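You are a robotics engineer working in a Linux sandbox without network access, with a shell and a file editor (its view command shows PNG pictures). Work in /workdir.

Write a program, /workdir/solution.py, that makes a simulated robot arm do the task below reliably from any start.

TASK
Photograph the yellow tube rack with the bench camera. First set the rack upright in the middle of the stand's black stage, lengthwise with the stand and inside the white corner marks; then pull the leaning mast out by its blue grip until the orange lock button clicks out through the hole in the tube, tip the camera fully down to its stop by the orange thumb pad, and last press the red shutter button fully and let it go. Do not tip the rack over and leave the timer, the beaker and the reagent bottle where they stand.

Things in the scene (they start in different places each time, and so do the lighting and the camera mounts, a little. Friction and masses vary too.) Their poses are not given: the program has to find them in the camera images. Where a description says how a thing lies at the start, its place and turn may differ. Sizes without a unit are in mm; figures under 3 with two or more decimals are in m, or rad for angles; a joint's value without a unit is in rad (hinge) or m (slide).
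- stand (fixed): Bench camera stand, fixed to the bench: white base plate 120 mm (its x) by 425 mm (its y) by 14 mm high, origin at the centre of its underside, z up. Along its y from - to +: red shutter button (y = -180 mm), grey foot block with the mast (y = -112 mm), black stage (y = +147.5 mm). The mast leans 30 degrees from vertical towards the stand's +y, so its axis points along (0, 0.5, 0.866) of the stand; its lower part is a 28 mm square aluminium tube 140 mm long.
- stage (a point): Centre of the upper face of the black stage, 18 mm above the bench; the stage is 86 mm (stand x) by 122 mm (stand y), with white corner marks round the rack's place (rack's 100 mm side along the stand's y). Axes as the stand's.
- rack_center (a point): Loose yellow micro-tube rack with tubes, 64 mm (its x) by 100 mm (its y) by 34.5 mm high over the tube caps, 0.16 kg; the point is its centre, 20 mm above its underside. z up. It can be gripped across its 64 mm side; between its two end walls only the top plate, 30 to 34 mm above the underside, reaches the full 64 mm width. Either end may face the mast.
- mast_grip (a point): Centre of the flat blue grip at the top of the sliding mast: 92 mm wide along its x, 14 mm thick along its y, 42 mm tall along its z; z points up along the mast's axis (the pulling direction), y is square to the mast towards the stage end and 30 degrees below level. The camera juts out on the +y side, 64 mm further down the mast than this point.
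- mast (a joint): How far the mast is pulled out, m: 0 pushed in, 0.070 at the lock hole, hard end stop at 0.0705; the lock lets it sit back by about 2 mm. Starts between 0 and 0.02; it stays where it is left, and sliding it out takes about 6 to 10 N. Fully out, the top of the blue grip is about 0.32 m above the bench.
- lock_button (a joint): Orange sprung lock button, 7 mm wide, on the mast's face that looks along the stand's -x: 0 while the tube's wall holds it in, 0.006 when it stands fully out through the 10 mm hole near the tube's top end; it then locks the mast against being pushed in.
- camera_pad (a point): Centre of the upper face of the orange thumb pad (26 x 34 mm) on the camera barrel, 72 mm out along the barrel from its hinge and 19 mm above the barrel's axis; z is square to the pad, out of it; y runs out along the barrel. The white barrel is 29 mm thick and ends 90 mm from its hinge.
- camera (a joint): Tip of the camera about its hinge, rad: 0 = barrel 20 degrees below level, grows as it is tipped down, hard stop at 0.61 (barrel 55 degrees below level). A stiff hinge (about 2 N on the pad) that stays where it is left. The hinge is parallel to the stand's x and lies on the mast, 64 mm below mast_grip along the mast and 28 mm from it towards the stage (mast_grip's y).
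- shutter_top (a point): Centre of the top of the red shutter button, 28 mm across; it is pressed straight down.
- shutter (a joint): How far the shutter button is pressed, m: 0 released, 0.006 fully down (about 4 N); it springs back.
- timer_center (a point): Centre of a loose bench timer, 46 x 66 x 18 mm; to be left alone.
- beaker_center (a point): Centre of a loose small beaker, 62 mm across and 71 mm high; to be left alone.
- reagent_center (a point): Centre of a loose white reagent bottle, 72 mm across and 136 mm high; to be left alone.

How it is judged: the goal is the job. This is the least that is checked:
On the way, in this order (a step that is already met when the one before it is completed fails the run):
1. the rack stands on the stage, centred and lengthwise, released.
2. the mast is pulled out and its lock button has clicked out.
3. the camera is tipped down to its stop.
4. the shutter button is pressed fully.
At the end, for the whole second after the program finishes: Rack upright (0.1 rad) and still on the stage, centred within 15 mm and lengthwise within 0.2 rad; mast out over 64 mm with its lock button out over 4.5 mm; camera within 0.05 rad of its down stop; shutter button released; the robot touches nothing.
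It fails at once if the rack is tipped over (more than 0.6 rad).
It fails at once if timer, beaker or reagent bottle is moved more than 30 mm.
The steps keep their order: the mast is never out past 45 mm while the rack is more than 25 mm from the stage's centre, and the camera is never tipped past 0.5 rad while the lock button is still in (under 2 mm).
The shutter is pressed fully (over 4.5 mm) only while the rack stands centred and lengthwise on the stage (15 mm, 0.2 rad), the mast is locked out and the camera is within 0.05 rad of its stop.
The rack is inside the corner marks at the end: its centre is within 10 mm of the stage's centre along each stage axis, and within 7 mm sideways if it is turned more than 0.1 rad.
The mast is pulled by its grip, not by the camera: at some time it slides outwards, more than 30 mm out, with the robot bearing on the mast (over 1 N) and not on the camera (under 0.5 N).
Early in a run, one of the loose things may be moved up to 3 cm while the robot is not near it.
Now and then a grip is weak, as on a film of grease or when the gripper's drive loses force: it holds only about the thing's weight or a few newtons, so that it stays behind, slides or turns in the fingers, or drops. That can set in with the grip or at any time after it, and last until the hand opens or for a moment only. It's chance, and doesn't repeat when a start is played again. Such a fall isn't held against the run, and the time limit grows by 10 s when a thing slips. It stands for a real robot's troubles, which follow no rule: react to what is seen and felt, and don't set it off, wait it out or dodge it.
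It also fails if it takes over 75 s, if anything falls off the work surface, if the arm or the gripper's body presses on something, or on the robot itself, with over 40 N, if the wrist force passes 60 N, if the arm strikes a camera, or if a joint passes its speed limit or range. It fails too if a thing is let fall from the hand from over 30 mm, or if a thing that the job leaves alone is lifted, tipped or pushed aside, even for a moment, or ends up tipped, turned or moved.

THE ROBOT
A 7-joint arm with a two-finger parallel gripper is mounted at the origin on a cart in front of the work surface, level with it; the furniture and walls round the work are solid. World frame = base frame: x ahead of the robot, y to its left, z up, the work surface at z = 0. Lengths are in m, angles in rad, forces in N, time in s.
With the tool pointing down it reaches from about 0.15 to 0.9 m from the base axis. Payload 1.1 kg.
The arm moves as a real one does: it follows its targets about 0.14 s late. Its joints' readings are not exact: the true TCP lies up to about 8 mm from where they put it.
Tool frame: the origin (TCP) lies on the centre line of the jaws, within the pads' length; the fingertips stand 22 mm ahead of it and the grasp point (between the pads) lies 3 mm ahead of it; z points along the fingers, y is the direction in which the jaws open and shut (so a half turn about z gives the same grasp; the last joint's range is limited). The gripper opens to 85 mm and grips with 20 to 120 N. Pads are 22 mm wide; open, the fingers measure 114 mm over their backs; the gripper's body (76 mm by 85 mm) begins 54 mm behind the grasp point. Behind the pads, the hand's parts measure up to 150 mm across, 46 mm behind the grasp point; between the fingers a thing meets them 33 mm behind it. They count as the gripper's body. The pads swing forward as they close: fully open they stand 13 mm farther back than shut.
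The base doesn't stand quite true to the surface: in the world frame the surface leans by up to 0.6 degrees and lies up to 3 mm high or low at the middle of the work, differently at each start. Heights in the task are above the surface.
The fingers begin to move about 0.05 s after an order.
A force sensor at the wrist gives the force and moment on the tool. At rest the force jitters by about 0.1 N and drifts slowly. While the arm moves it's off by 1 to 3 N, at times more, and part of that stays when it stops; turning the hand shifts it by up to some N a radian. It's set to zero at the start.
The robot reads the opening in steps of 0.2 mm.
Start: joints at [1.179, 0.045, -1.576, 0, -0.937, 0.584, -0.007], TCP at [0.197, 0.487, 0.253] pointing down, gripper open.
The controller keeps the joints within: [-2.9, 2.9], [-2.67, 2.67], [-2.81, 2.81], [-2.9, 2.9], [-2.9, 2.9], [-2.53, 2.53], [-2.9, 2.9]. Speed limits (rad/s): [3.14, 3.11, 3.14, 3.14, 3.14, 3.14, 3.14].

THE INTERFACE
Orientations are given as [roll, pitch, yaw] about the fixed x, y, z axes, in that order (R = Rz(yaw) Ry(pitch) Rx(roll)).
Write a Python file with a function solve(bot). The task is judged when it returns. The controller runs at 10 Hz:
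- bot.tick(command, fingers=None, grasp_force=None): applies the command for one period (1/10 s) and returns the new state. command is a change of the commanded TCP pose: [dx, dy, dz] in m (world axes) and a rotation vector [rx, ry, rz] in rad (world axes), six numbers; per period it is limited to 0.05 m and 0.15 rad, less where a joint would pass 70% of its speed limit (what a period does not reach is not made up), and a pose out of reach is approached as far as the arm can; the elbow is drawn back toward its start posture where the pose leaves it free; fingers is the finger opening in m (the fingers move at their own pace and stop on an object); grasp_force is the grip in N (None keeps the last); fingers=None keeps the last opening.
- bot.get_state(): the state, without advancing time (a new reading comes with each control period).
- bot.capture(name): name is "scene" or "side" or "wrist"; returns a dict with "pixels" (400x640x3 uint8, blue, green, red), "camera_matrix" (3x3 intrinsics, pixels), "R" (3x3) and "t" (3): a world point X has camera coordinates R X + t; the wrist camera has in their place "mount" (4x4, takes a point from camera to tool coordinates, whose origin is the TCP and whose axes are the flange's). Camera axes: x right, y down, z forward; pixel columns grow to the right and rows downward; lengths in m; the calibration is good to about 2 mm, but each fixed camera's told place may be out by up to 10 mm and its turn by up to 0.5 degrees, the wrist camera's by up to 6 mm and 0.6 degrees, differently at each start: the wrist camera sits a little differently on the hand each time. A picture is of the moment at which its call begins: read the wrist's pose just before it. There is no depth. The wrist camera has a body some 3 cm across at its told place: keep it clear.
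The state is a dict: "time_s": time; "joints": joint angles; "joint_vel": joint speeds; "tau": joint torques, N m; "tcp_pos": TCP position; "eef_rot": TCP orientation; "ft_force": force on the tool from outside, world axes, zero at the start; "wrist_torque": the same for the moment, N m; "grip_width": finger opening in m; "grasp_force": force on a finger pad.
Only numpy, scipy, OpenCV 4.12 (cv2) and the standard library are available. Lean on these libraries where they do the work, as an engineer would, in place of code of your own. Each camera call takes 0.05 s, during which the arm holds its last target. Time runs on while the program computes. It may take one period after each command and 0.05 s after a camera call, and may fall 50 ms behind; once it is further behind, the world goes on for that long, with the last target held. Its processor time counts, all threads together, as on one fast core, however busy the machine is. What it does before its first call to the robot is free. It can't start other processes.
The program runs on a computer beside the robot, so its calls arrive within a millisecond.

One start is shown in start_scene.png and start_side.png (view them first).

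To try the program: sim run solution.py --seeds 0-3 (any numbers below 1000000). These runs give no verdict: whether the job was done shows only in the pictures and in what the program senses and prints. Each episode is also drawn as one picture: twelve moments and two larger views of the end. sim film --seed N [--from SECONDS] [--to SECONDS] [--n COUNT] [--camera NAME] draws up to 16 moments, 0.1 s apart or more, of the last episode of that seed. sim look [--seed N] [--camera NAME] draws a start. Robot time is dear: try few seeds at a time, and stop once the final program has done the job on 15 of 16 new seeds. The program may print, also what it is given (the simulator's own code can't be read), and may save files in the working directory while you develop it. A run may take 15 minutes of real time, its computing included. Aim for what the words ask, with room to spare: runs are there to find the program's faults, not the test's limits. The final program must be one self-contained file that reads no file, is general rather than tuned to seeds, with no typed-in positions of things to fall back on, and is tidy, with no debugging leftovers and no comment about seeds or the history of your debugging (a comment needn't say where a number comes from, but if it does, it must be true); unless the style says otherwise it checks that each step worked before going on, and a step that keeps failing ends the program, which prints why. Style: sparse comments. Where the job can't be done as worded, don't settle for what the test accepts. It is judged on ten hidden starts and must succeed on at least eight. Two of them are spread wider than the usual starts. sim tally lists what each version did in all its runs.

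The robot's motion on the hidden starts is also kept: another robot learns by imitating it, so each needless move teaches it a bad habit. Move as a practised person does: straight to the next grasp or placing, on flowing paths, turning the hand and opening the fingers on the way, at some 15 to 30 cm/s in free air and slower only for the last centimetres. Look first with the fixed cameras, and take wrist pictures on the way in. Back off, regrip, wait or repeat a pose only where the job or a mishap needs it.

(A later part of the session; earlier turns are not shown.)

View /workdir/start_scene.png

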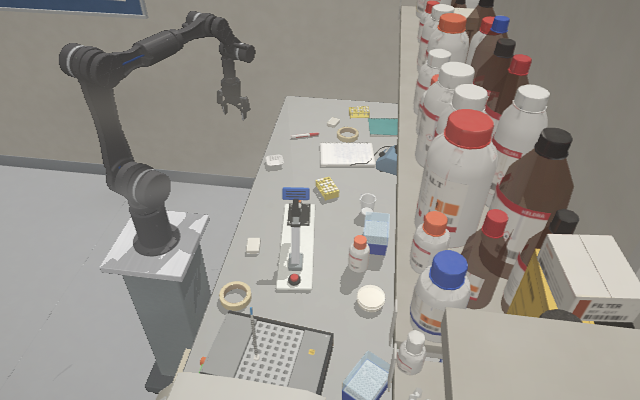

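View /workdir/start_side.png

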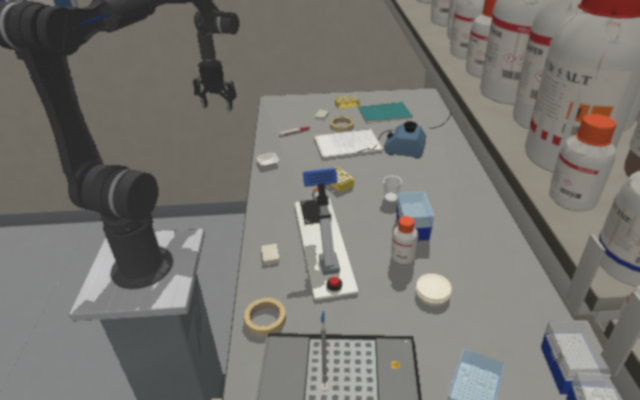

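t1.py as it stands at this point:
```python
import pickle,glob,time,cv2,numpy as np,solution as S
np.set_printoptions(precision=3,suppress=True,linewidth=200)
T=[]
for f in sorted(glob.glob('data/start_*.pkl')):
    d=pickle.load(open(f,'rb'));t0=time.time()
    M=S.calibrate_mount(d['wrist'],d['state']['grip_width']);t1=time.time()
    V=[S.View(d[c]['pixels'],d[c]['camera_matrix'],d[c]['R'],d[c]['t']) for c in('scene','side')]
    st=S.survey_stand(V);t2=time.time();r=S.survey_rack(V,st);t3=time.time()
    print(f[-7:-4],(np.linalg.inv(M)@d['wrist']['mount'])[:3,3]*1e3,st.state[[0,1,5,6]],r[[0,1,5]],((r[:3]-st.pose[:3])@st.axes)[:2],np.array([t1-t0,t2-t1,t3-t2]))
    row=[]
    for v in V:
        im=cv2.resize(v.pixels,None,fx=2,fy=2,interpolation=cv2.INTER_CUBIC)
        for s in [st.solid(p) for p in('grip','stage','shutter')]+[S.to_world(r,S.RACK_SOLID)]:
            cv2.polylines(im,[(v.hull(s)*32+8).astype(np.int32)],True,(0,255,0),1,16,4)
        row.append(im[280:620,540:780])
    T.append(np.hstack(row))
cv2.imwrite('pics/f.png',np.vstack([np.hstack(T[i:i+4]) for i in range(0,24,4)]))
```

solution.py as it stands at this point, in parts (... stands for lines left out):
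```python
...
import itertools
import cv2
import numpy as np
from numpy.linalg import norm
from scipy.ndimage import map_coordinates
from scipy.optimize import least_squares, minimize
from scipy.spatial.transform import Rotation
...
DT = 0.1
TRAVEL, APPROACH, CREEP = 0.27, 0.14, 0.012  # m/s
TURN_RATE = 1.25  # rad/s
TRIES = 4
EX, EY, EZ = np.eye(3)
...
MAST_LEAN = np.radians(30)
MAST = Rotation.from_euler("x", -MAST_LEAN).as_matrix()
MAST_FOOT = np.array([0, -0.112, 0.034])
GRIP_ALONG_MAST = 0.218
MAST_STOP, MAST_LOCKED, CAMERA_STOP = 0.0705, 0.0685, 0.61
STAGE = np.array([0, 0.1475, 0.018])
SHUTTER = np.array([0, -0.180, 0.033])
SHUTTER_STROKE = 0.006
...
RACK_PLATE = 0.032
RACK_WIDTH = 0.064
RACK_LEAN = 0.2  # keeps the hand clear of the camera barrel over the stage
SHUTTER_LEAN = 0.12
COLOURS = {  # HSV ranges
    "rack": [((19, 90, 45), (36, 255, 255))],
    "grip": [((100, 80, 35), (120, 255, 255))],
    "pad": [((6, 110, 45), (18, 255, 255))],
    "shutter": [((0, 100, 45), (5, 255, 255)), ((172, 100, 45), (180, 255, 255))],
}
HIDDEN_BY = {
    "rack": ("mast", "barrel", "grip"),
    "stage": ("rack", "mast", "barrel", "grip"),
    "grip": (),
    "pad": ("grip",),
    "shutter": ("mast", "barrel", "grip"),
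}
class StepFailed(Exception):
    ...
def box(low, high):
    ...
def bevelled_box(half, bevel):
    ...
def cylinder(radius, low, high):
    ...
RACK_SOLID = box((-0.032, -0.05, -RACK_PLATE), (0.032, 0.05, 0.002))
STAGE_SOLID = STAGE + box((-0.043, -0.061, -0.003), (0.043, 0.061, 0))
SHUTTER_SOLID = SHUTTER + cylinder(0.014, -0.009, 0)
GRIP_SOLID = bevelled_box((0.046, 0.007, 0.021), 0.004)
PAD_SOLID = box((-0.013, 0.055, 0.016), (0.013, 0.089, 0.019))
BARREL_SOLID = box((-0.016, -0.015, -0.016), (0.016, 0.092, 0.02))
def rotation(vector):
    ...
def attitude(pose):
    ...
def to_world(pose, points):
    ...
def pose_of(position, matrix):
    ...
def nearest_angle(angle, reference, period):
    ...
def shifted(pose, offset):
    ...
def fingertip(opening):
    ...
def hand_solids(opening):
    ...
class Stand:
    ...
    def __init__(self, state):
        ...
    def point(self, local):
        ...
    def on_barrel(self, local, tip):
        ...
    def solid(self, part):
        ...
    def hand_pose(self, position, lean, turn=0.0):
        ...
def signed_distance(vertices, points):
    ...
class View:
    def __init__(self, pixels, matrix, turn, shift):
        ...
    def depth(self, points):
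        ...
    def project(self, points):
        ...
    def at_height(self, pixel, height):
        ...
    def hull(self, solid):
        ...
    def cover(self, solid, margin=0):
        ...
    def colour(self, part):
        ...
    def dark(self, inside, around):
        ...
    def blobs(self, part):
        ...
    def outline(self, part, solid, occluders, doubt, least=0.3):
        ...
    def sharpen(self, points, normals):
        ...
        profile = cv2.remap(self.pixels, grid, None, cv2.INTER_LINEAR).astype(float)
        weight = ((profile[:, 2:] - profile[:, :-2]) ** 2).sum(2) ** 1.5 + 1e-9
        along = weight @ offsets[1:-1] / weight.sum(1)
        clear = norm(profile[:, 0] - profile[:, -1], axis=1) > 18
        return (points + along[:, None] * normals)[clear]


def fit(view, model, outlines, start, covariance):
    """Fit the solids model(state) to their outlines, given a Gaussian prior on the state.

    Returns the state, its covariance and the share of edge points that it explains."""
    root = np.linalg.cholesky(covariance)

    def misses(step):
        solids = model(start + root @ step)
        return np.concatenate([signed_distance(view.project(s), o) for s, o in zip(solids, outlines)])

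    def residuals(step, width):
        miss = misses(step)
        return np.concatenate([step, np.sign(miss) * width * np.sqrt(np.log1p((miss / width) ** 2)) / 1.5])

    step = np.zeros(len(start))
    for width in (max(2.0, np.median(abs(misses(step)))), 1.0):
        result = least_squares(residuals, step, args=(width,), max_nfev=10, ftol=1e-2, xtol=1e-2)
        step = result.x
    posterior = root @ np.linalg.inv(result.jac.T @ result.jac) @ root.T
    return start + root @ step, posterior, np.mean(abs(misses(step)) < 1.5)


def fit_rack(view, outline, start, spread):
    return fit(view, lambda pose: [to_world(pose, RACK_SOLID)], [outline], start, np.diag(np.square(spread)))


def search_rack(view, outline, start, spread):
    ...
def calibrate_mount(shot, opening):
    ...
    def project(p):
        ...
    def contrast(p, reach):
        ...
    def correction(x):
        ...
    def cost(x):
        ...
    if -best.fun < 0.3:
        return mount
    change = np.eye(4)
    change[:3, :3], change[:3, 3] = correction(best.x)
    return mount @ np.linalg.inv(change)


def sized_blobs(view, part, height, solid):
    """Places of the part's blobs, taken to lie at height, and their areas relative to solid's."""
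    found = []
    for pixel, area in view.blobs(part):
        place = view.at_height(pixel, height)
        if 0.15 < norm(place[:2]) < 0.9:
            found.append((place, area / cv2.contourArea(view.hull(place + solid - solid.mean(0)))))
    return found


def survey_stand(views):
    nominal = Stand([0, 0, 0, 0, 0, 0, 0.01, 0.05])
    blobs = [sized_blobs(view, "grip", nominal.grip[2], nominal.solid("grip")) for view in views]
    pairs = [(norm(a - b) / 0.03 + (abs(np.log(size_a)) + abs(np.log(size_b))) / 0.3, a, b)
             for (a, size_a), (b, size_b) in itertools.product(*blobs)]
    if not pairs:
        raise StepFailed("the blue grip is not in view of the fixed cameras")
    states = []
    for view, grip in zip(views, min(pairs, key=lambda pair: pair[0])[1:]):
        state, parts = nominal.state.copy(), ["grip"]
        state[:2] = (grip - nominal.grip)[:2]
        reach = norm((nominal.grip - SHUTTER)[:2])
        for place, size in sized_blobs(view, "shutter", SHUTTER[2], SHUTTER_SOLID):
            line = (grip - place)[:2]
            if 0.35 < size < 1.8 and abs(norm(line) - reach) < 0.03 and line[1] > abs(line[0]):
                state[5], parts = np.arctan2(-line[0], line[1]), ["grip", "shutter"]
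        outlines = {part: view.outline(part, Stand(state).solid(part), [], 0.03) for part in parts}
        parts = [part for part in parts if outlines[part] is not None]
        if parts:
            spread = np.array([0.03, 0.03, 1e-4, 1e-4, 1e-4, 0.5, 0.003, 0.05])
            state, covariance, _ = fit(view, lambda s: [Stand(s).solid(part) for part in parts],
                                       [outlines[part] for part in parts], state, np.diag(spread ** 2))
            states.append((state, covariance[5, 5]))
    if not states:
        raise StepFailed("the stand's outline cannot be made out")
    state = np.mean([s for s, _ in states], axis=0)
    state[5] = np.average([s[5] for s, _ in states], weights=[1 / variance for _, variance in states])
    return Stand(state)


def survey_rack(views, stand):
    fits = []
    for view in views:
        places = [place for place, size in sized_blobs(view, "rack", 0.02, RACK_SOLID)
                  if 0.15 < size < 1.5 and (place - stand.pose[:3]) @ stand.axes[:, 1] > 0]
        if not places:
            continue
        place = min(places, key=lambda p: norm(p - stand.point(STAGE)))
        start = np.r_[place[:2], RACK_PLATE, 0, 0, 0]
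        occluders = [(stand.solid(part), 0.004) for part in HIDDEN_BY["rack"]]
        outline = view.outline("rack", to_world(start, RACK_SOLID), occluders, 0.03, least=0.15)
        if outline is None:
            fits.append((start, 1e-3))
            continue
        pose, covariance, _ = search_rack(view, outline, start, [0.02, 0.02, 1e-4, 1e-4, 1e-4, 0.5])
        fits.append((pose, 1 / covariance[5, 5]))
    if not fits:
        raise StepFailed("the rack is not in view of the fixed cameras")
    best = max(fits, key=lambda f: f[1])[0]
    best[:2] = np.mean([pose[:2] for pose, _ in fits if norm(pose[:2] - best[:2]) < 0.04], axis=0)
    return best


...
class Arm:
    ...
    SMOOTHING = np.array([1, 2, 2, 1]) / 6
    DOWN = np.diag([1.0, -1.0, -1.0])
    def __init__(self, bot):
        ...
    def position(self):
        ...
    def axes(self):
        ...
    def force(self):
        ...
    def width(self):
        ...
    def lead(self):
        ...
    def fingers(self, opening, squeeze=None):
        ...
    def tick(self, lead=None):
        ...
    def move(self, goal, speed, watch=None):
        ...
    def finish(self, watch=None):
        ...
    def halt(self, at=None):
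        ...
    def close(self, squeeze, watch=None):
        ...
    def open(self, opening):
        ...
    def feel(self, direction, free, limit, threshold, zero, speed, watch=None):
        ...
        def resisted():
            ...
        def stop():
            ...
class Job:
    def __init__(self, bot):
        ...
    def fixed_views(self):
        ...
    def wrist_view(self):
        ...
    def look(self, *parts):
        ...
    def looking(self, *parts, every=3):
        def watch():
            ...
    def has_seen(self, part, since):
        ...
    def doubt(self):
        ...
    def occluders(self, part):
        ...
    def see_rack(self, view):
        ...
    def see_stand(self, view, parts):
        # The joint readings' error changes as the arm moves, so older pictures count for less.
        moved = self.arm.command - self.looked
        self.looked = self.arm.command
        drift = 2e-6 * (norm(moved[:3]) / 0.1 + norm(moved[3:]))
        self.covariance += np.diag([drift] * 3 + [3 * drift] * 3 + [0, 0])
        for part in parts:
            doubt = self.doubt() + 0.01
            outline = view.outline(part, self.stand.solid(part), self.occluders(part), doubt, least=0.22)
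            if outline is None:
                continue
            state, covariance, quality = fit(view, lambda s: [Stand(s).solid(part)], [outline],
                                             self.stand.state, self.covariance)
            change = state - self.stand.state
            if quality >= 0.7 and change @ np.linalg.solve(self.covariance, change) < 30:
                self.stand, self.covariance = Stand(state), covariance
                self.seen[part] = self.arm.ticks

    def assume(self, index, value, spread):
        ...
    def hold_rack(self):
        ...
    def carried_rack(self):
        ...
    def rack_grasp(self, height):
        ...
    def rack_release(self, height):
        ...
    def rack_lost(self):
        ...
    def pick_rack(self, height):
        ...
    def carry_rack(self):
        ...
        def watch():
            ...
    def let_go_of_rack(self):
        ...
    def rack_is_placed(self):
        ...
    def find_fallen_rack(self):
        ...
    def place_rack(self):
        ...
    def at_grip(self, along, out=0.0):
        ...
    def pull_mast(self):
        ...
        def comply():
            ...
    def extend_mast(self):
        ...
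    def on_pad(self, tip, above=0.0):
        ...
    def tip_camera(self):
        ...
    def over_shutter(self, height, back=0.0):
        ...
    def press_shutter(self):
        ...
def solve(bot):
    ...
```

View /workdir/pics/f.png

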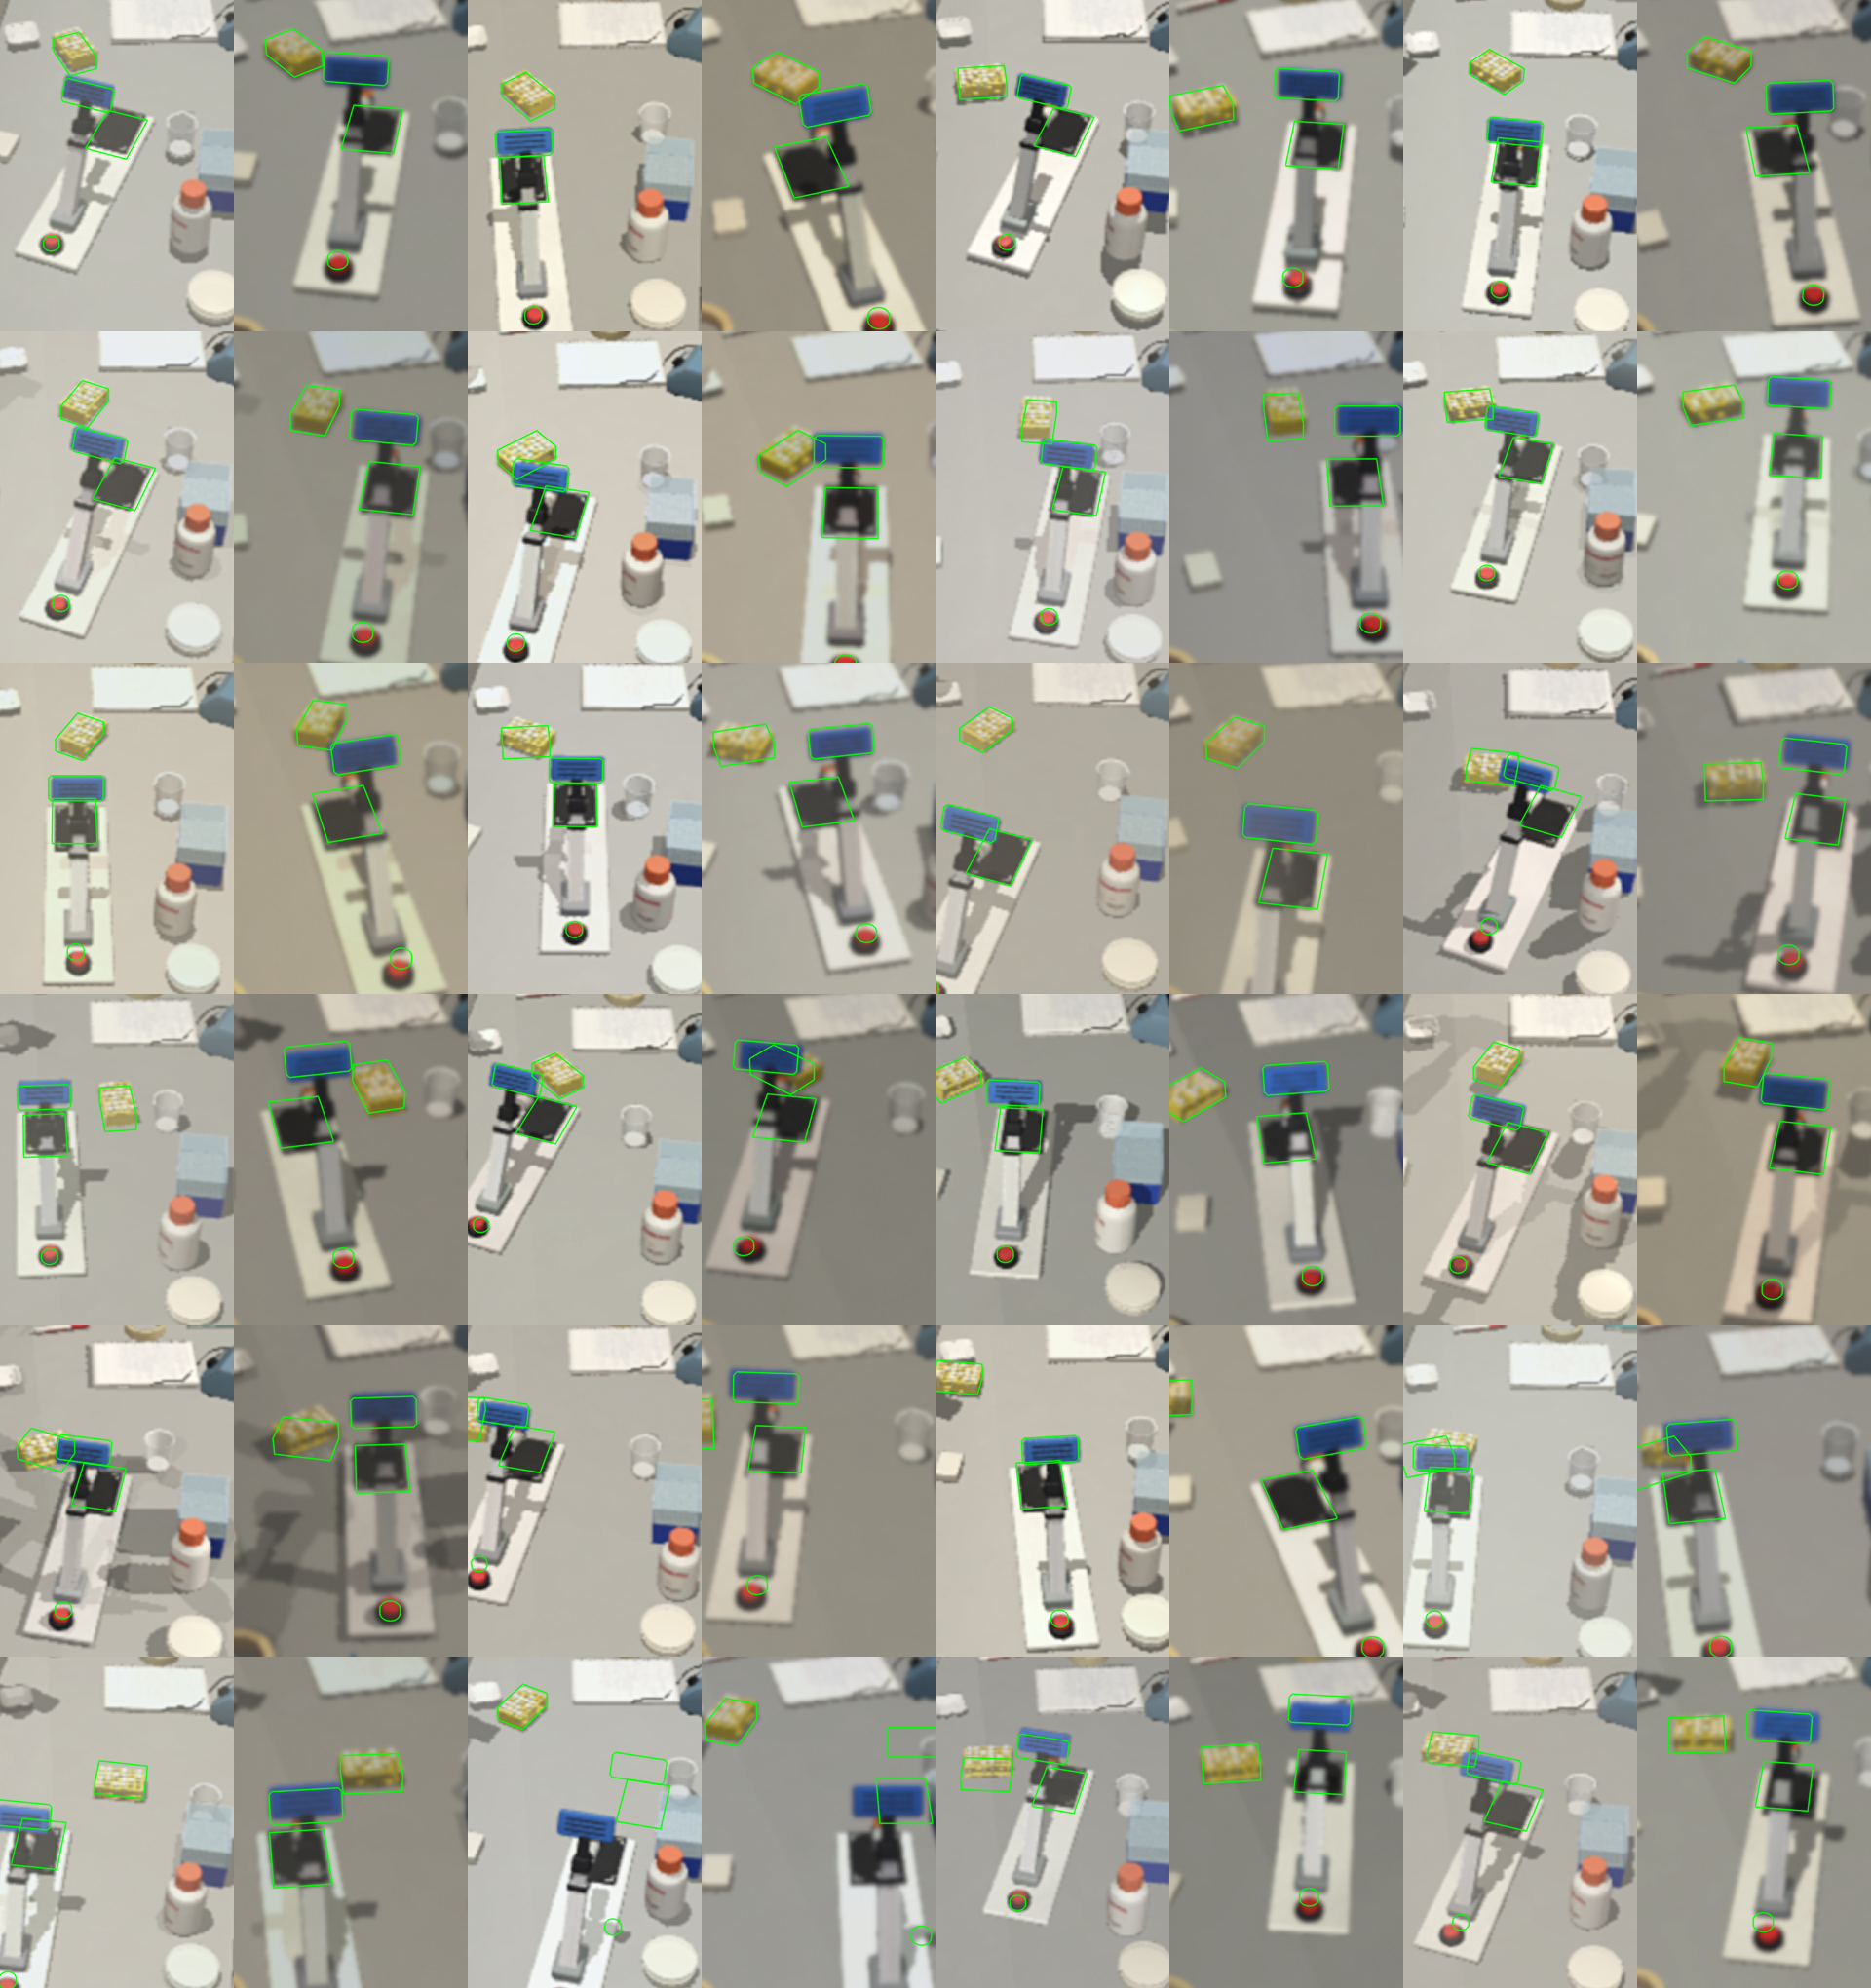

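```bash
cd /workdir; cat > ed1.py <<'E'
s=open('solution.py').read()
a=s.index('def sized_blobs');b=s.index('def survey_rack')
s=s[:a]+'''def sized_blobs(view, part, height, solid):
    """Places of the part's blobs, taken to lie at height, and their areas relative to solid's."""
    found = []
    for pixel, area in view.blobs(part):
        place = view.at_height(pixel, height)
        if 0.15 < norm(place[:2]) < 0.9:
            found.append((place, area / cv2.contourArea(view.hull(place + solid - solid.mean(0)))))
    return found


def stand_guesses(view):
    """A (cost, state, weight) for each blue blob that could be the mast's grip."""
    nominal = Stand([0, 0, 0, 0, 0, 0, 0.01, 0.05])
    button = SHUTTER_SOLID.mean(0)
    reach = nominal.grip[1] - button[1]
    buttons = [place for place, size in sized_blobs(view, "shutter", button[2], SHUTTER_SOLID) if 0.4 < size < 1.8]
    guesses = []
    for grip, size in sized_blobs(view, "grip", nominal.grip[2], nominal.solid("grip")):
        if not 0.55 < size < 1.5:
            continue
        state = nominal.state.copy()
        state[:2] = (grip - nominal.grip)[:2]
        lines = [line for line in (grip[:2] - place[:2] for place in buttons)
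                 if abs(norm(line) - reach) < 0.035 and line[1] > abs(line[0])]
        if lines:
            line = min(lines, key=lambda line: abs(norm(line) - reach))
            state[5] = np.arctan2(-line[0], line[1])
            state[:2] = grip[:2] - line - button[1] * line / norm(line)
            cost, weight = 0.0, 1.0
        else:
            outline = view.outline("grip", Stand(state).solid("grip"), [], 0.03)
            if outline is None:
                continue
            spread = np.array([0.03, 0.03, 1e-4, 1e-4, 1e-4, 0.5, 1e-4, 1e-4])
            state = fit(view, lambda s: [Stand(s).solid("grip")], [outline], state, np.diag(spread ** 2))[0]
            cost, weight = 1.5, 0.05
        stage = view.hsv[..., 2][view.cover(Stand(state).solid("stage")) > 0]
        if stage.size:
            cost += 3 * np.median(stage) / np.median(view.hsv[..., 2]) + abs(np.log(size)) / 0.3
            guesses.append((cost, state, weight))
    return guesses


def survey_stand(views):
    best = sorted((min(guesses, key=lambda g: g[0]) for guesses in map(stand_guesses, views) if guesses),
                  key=lambda g: g[0])
    if not best:
        raise StepFailed("the stand is not in view of the fixed cameras")
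    agreed = [g for g in best if norm(g[1][:2] - best[0][1][:2]) < 0.06]
    return Stand(np.average([g[1] for g in agreed], axis=0, weights=[g[2] for g in agreed]))


'''+s[b:]
s=s.replace('''def fit(view, model, outlines, start, covariance):
    """Fit the solids model(state) to their outlines''','''def fit(view, model, outline, start, covariance):
    """Fit the solid model(state) to its outline''')
s=s.replace('''        solids = model(start + root @ step)
        return np.concatenate([signed_distance(view.project(s), o) for s, o in zip(solids, outlines)])''','''        return signed_distance(view.project(model(start + root @ step)), outline)''')
s=s.replace('lambda pose: [to_world(pose, RACK_SOLID)], [outline]','lambda pose: to_world(pose, RACK_SOLID), outline')
s=s.replace('lambda s: [Stand(s).solid("grip")], [outline]','lambda s: Stand(s).solid("grip"), outline')
s=s.replace('lambda s: [Stand(s).solid(part)], [outline]','lambda s: Stand(s).solid(part), outline')
open('solution.py','w').write(s)
E
python3 ed1.py; sed -i 's/^    row=\[\]/    row=[];print("     ",[[(round(float(c),2),s[[0,1,5]].round(3).tolist(),w) for c,s,w in S.stand_guesses(v)] for v in V])/' t1.py; python3 t1.py
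```

View /workdir/pics/f.png

```text
000 [ 1.855  4.436 -0.146] [ 0.551  0.091 -0.255  0.01 ] [0.465 0.494 0.533] [-0.185  0.369] [0.022 0.008 0.017]
      [[(2.28, [0.551, 0.099, -0.255], 1.0)], [(2.0, [0.552, 0.082, -0.255], 1.0)]]
001 [-3.936  3.277 -0.045] [ 0.568 -0.054  0.207  0.01 ] [0.505 0.338 0.807] [0.019 0.396] [0.021 0.007 0.015]
      [[(1.47, [0.567, -0.048, 0.219], 1.0)], [(1.36, [0.569, -0.059, 0.194], 1.0)]]
002 [1.213 4.801 2.105] [ 0.594  0.085 -0.193  0.01 ] [0.432 0.36  1.827] [-0.212  0.24 ] [0.022 0.007 0.017]
      [[(1.43, [0.588, 0.086, -0.192], 1.0)], [(2.05, [0.599, 0.083, -0.194], 1.0)]]
003 [ 0.279  1.143 -2.118] [0.616 0.012 0.058 0.01 ] [0.524 0.429 1.017] [-0.067  0.422] [0.018 0.007 0.015]
      [[(1.7, [0.614, 0.012, 0.058], 1.0)], [(2.08, [0.617, 0.011, 0.057], 1.0)]]
004 [-0.019 -1.642  4.412] [ 0.596  0.014 -0.208  0.01 ] [0.517 0.395 2.819] [-0.157  0.356] [0.02  0.007 0.017]
      [[(2.19, [0.591, 0.018, -0.199], 1.0)], [(2.3, [0.602, 0.011, -0.216], 1.0)]]
005 [ 1.837 -4.004  1.555] [ 0.575 -0.034 -0.1    0.01 ] [ 0.503  0.272 -0.776] [-0.102  0.297] [0.02  0.016 0.018]
      [[(1.54, [0.576, -0.039, -0.098], 1.0)], [(2.24, [0.574, -0.03, -0.103], 1.0), (7.56, [0.819, 0.294, -0.323], 0.05)]]
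006 [ 1.932  2.062 -3.809] [ 0.667  0.034 -0.068  0.01 ] [0.573 0.387 0.017] [-0.119  0.346] [0.02  0.007 0.018]
      [[(2.11, [0.661, 0.034, -0.057], 1.0)], [(2.06, [0.673, 0.035, -0.08], 1.0)]]
007 [-1.645  1.255 -1.511] [ 0.608  0.115 -0.134  0.01 ] [0.487 0.431 1.797] [-0.162  0.297] [0.019 0.006 0.017]
      [[(2.24, [0.61, 0.116, -0.14], 1.0)], [(2.92, [0.606, 0.115, -0.127], 1.0)]]
008 [-1.732  2.455 -0.961] [ 0.591 -0.018  0.133  0.01 ] [0.545 0.401 2.783] [0.01  0.421] [0.02  0.007 0.019]
      [[(2.74, [0.595, -0.016, 0.148], 1.0)], [(2.34, [0.587, -0.02, 0.118], 1.0)]]
009 [ 2.661  1.004 -1.222] [0.59  0.07  0.126 0.01 ] [0.438 0.392 1.801] [-0.111  0.339] [0.02  0.006 0.014]
      [[(1.73, [0.592, 0.074, 0.125], 1.0)], [(2.45, [0.588, 0.066, 0.127], 1.0)]]
010 [-3.718  3.251  4.028] [ 0.526 -0.09  -0.191  0.01 ] [0.465 0.431 2.612] [-0.159  0.5  ] [0.019 0.007 0.016]
      [[(2.17, [0.528, -0.091, -0.183], 1.0)], [(2.87, [0.523, -0.09, -0.198], 1.0)]]
011 [2.282 4.322 3.216] [ 0.621  0.042 -0.217  0.01 ] [0.526 0.314 1.578] [-0.151  0.245] [0.021 0.007 0.015]
      [[(1.32, [0.613, 0.034, -0.216], 1.0)], [(2.43, [0.629, 0.05, -0.217], 1.0)]]
014 [1.702 3.426 0.17 ] [0.511 0.076 0.186 0.01 ] [0.618 0.324 0.243] [0.151 0.224] [0.022 0.007 0.017]
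      [[(2.31, [0.51, 0.089, 0.187], 1.0)], [(1.56, [0.512, 0.064, 0.186], 1.0)]]
019 [-2.496  2.033  0.806] [ 0.476  0.126 -0.215  0.01 ] [0.506 0.42  0.78 ] [-0.033  0.293] [0.023 0.007 0.016]
      [[(1.54, [0.469, 0.127, -0.225], 1.0)], [(1.65, [0.484, 0.125, -0.205], 1.0)]]
020 [ 0.324  1.151 -2.075] [0.582 0.047 0.024 0.01 ] [0.423 0.335 2.28 ] [-0.152  0.291] [0.02  0.007 0.018]
      [[(1.21, [0.584, 0.051, 0.024], 1.0)], [(1.82, [0.579, 0.043, 0.024], 1.0)]]
023 [ 1.003  3.413 -4.302] [ 0.58   0.029 -0.193  0.01 ] [0.529 0.427 2.847] [-0.126  0.381] [0.023 0.007 0.015]
      [[(1.98, [0.584, 0.034, -0.196], 1.0)], [(1.93, [0.575, 0.024, -0.189], 1.0)]]
025 [-3.687  3.419  0.687] [ 0.589  0.028 -0.082  0.01 ] [0.481 0.273 1.266] [-0.128  0.236] [0.022 0.007 0.017]
      [[(1.41, [0.588, 0.018, -0.085], 1.0)], [(2.58, [0.59, 0.038, -0.078], 1.0)]]
029 [ 0.472  4.565 -1.564] [ 0.485  0.075 -0.103  0.01 ] [0.362 0.336 0.056] [-0.149  0.247] [0.022 0.007 0.021]
      [[(1.4, [0.49, 0.068, -0.094], 1.0)], [(2.49, [0.48, 0.082, -0.111], 1.0)]]
035 [1.269 3.091 5.427] [ 0.618 -0.042  0.207  0.01 ] [0.362 0.408 1.57 ] [-0.158  0.493] [0.019 0.007 0.015]
      [[(1.41, [0.621, -0.046, 0.212], 1.0)], [(1.52, [0.615, -0.037, 0.202], 1.0)]]
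037 [-1.186  1.265  4.274] [ 0.499 -0.009  0.098  0.01 ] [0.423 0.23  2.032] [-0.053  0.245] [0.02  0.006 0.01 ]
      [[(2.92, [0.504, -0.011, 0.093], 1.0)], [(2.5, [0.494, -0.007, 0.104], 1.0)]]
046 [-0.328 -2.86  -0.775] [ 0.492 -0.082  0.05   0.01 ] [0.615 0.277 1.583] [0.141 0.352] [0.02  0.006 0.018]
      [[(2.3, [0.492, -0.09, 0.05], 1.0)], [(2.08, [0.492, -0.073, 0.049], 1.0)]]
057 [-0.024 -1.267 -4.439] [ 0.643 -0.107 -0.087  0.01 ] [0.441 0.467 2.735] [-0.252  0.553] [0.023 0.006 0.017]
      [[(1.35, [0.643, -0.107, -0.087], 1.0)], []]
065 [-2.603  2.618 -2.164] [ 0.59   0.125 -0.139  0.01 ] [0.455 0.305 1.619] [-0.159  0.16 ] [0.021 0.017 0.016]
      [[(1.84, [0.59, 0.143, -0.13], 1.0)], [(2.3, [0.59, 0.107, -0.148], 1.0), (5.49, [0.783, 0.223, -0.083], 0.05)]]
072 [ 0.982 -0.975 -4.431] [ 0.575  0.06  -0.174  0.01 ] [0.473 0.382 1.507] [-0.156  0.299] [0.02  0.014 0.015]
      [[(2.13, [0.574, 0.059, -0.173], 1.0)], [(3.13, [0.603, 0.091, -0.193], 0.05)]]
```

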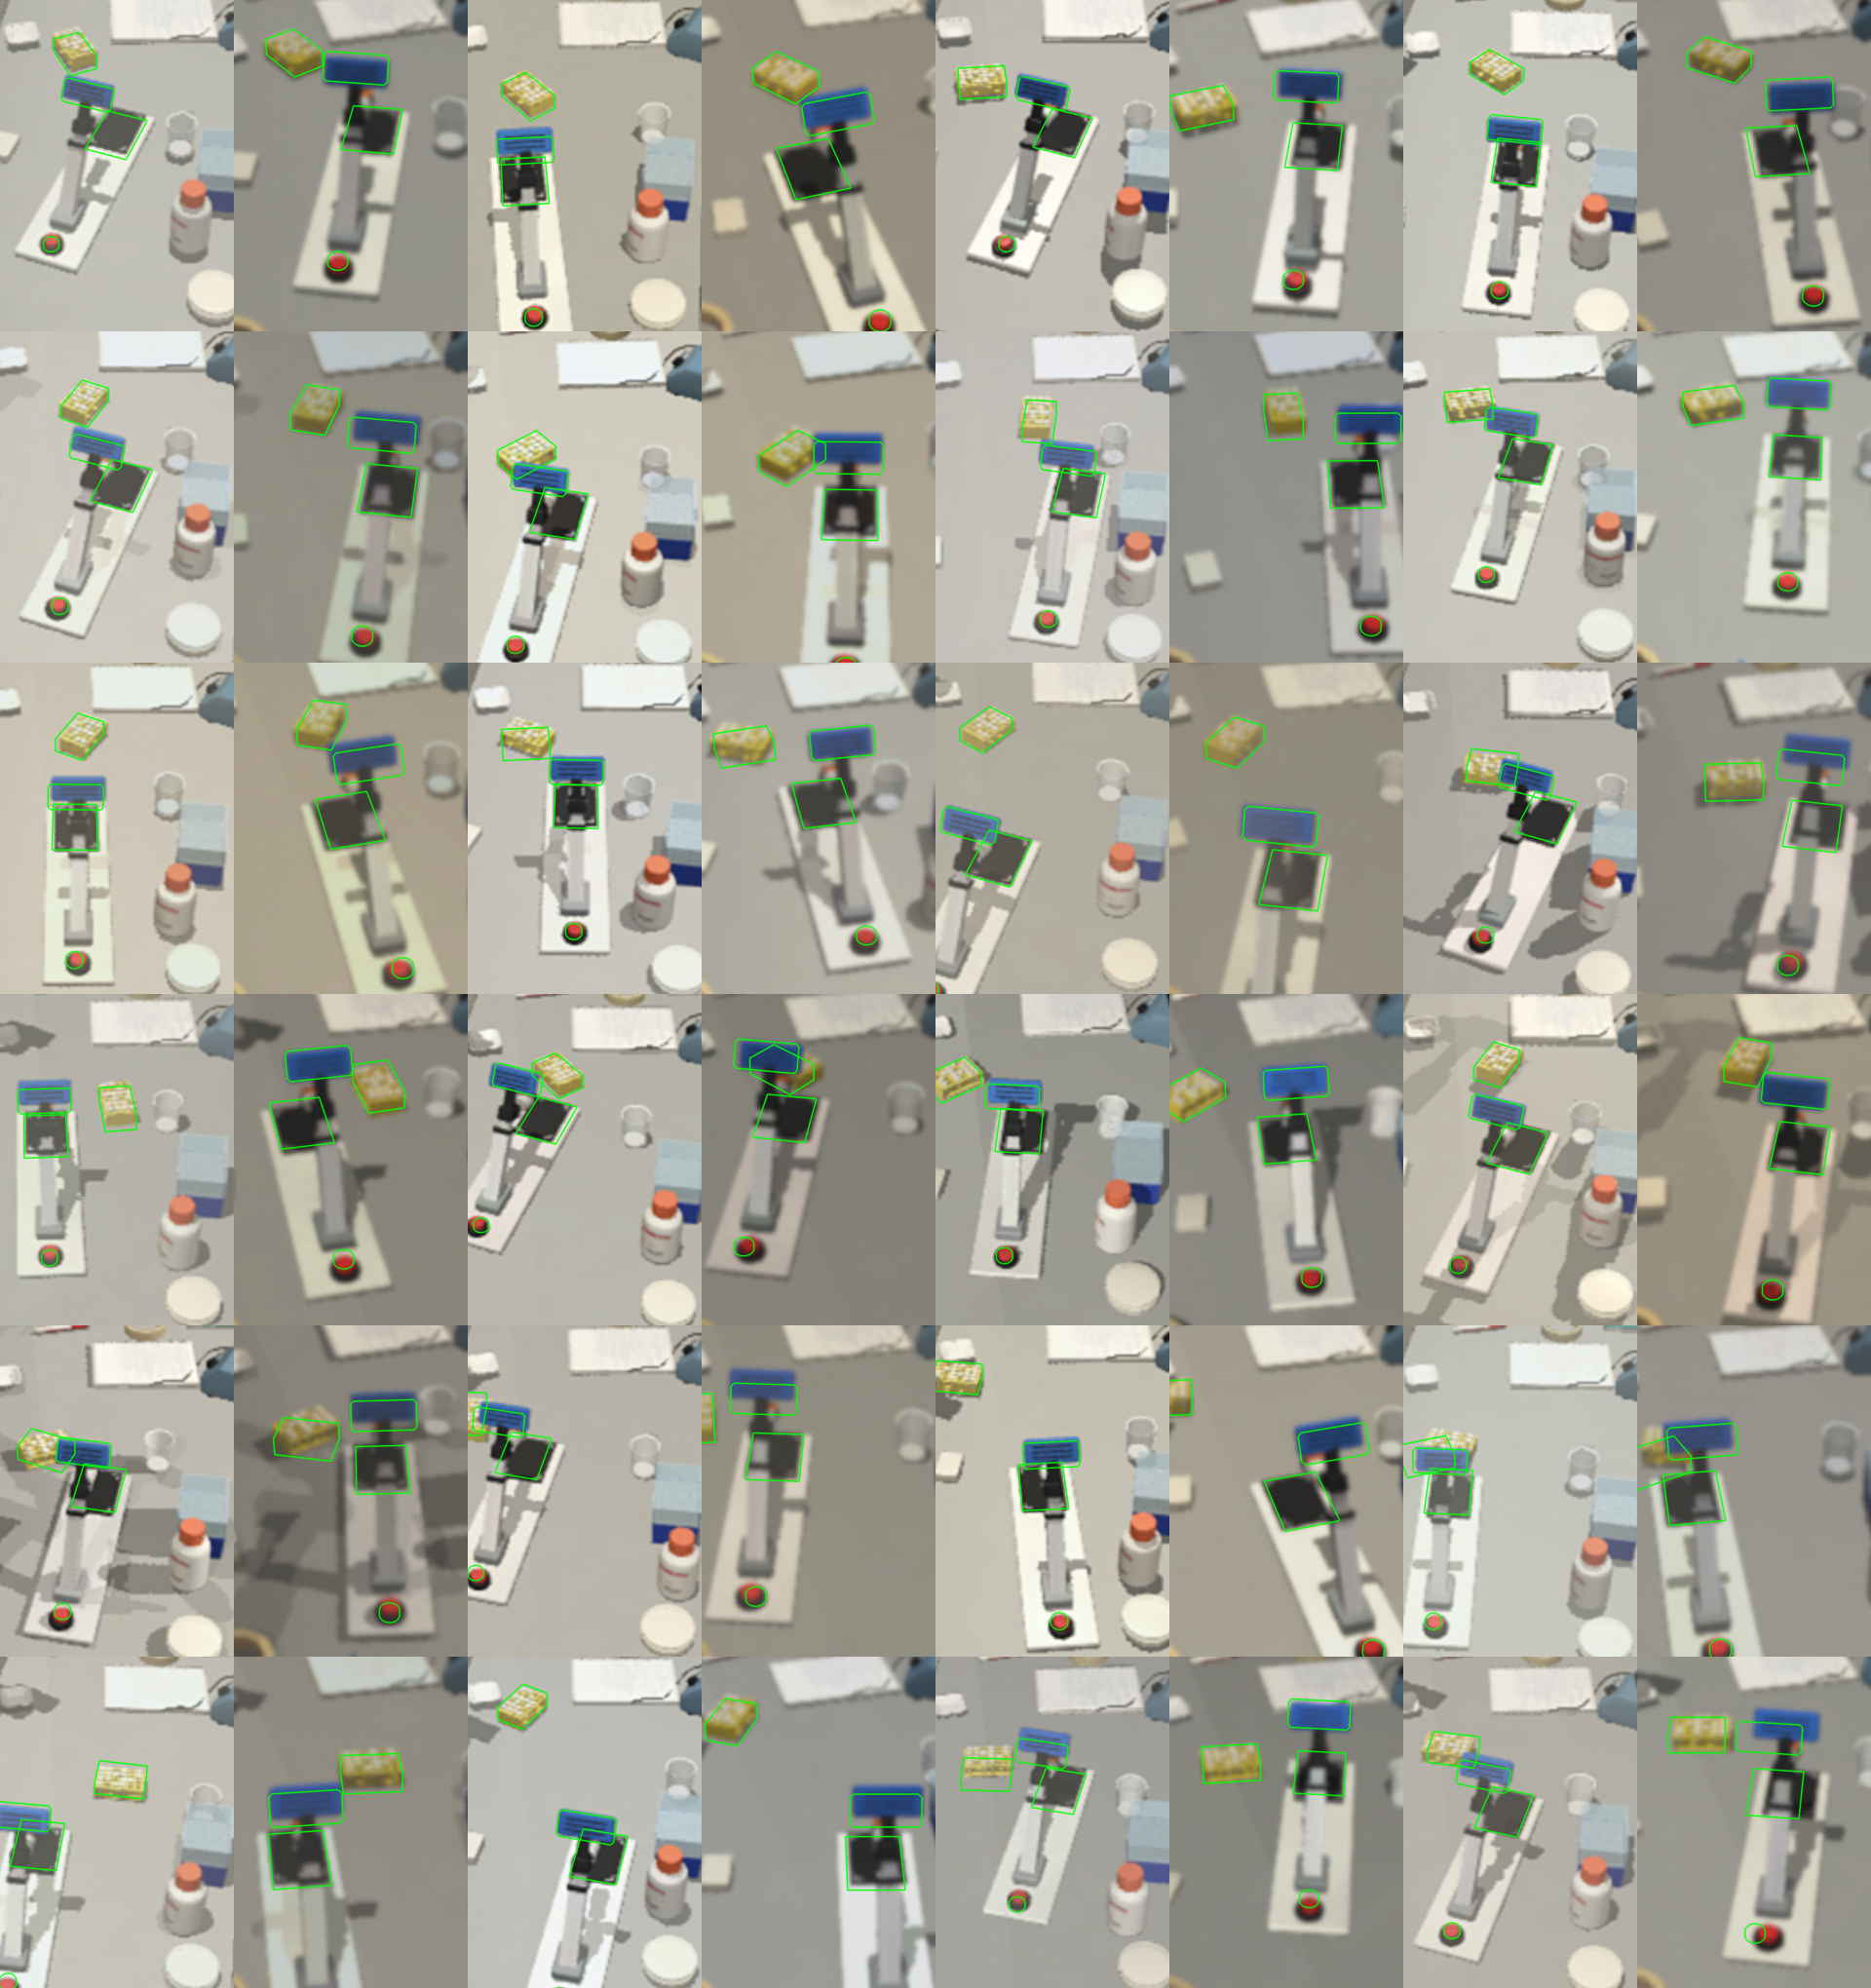

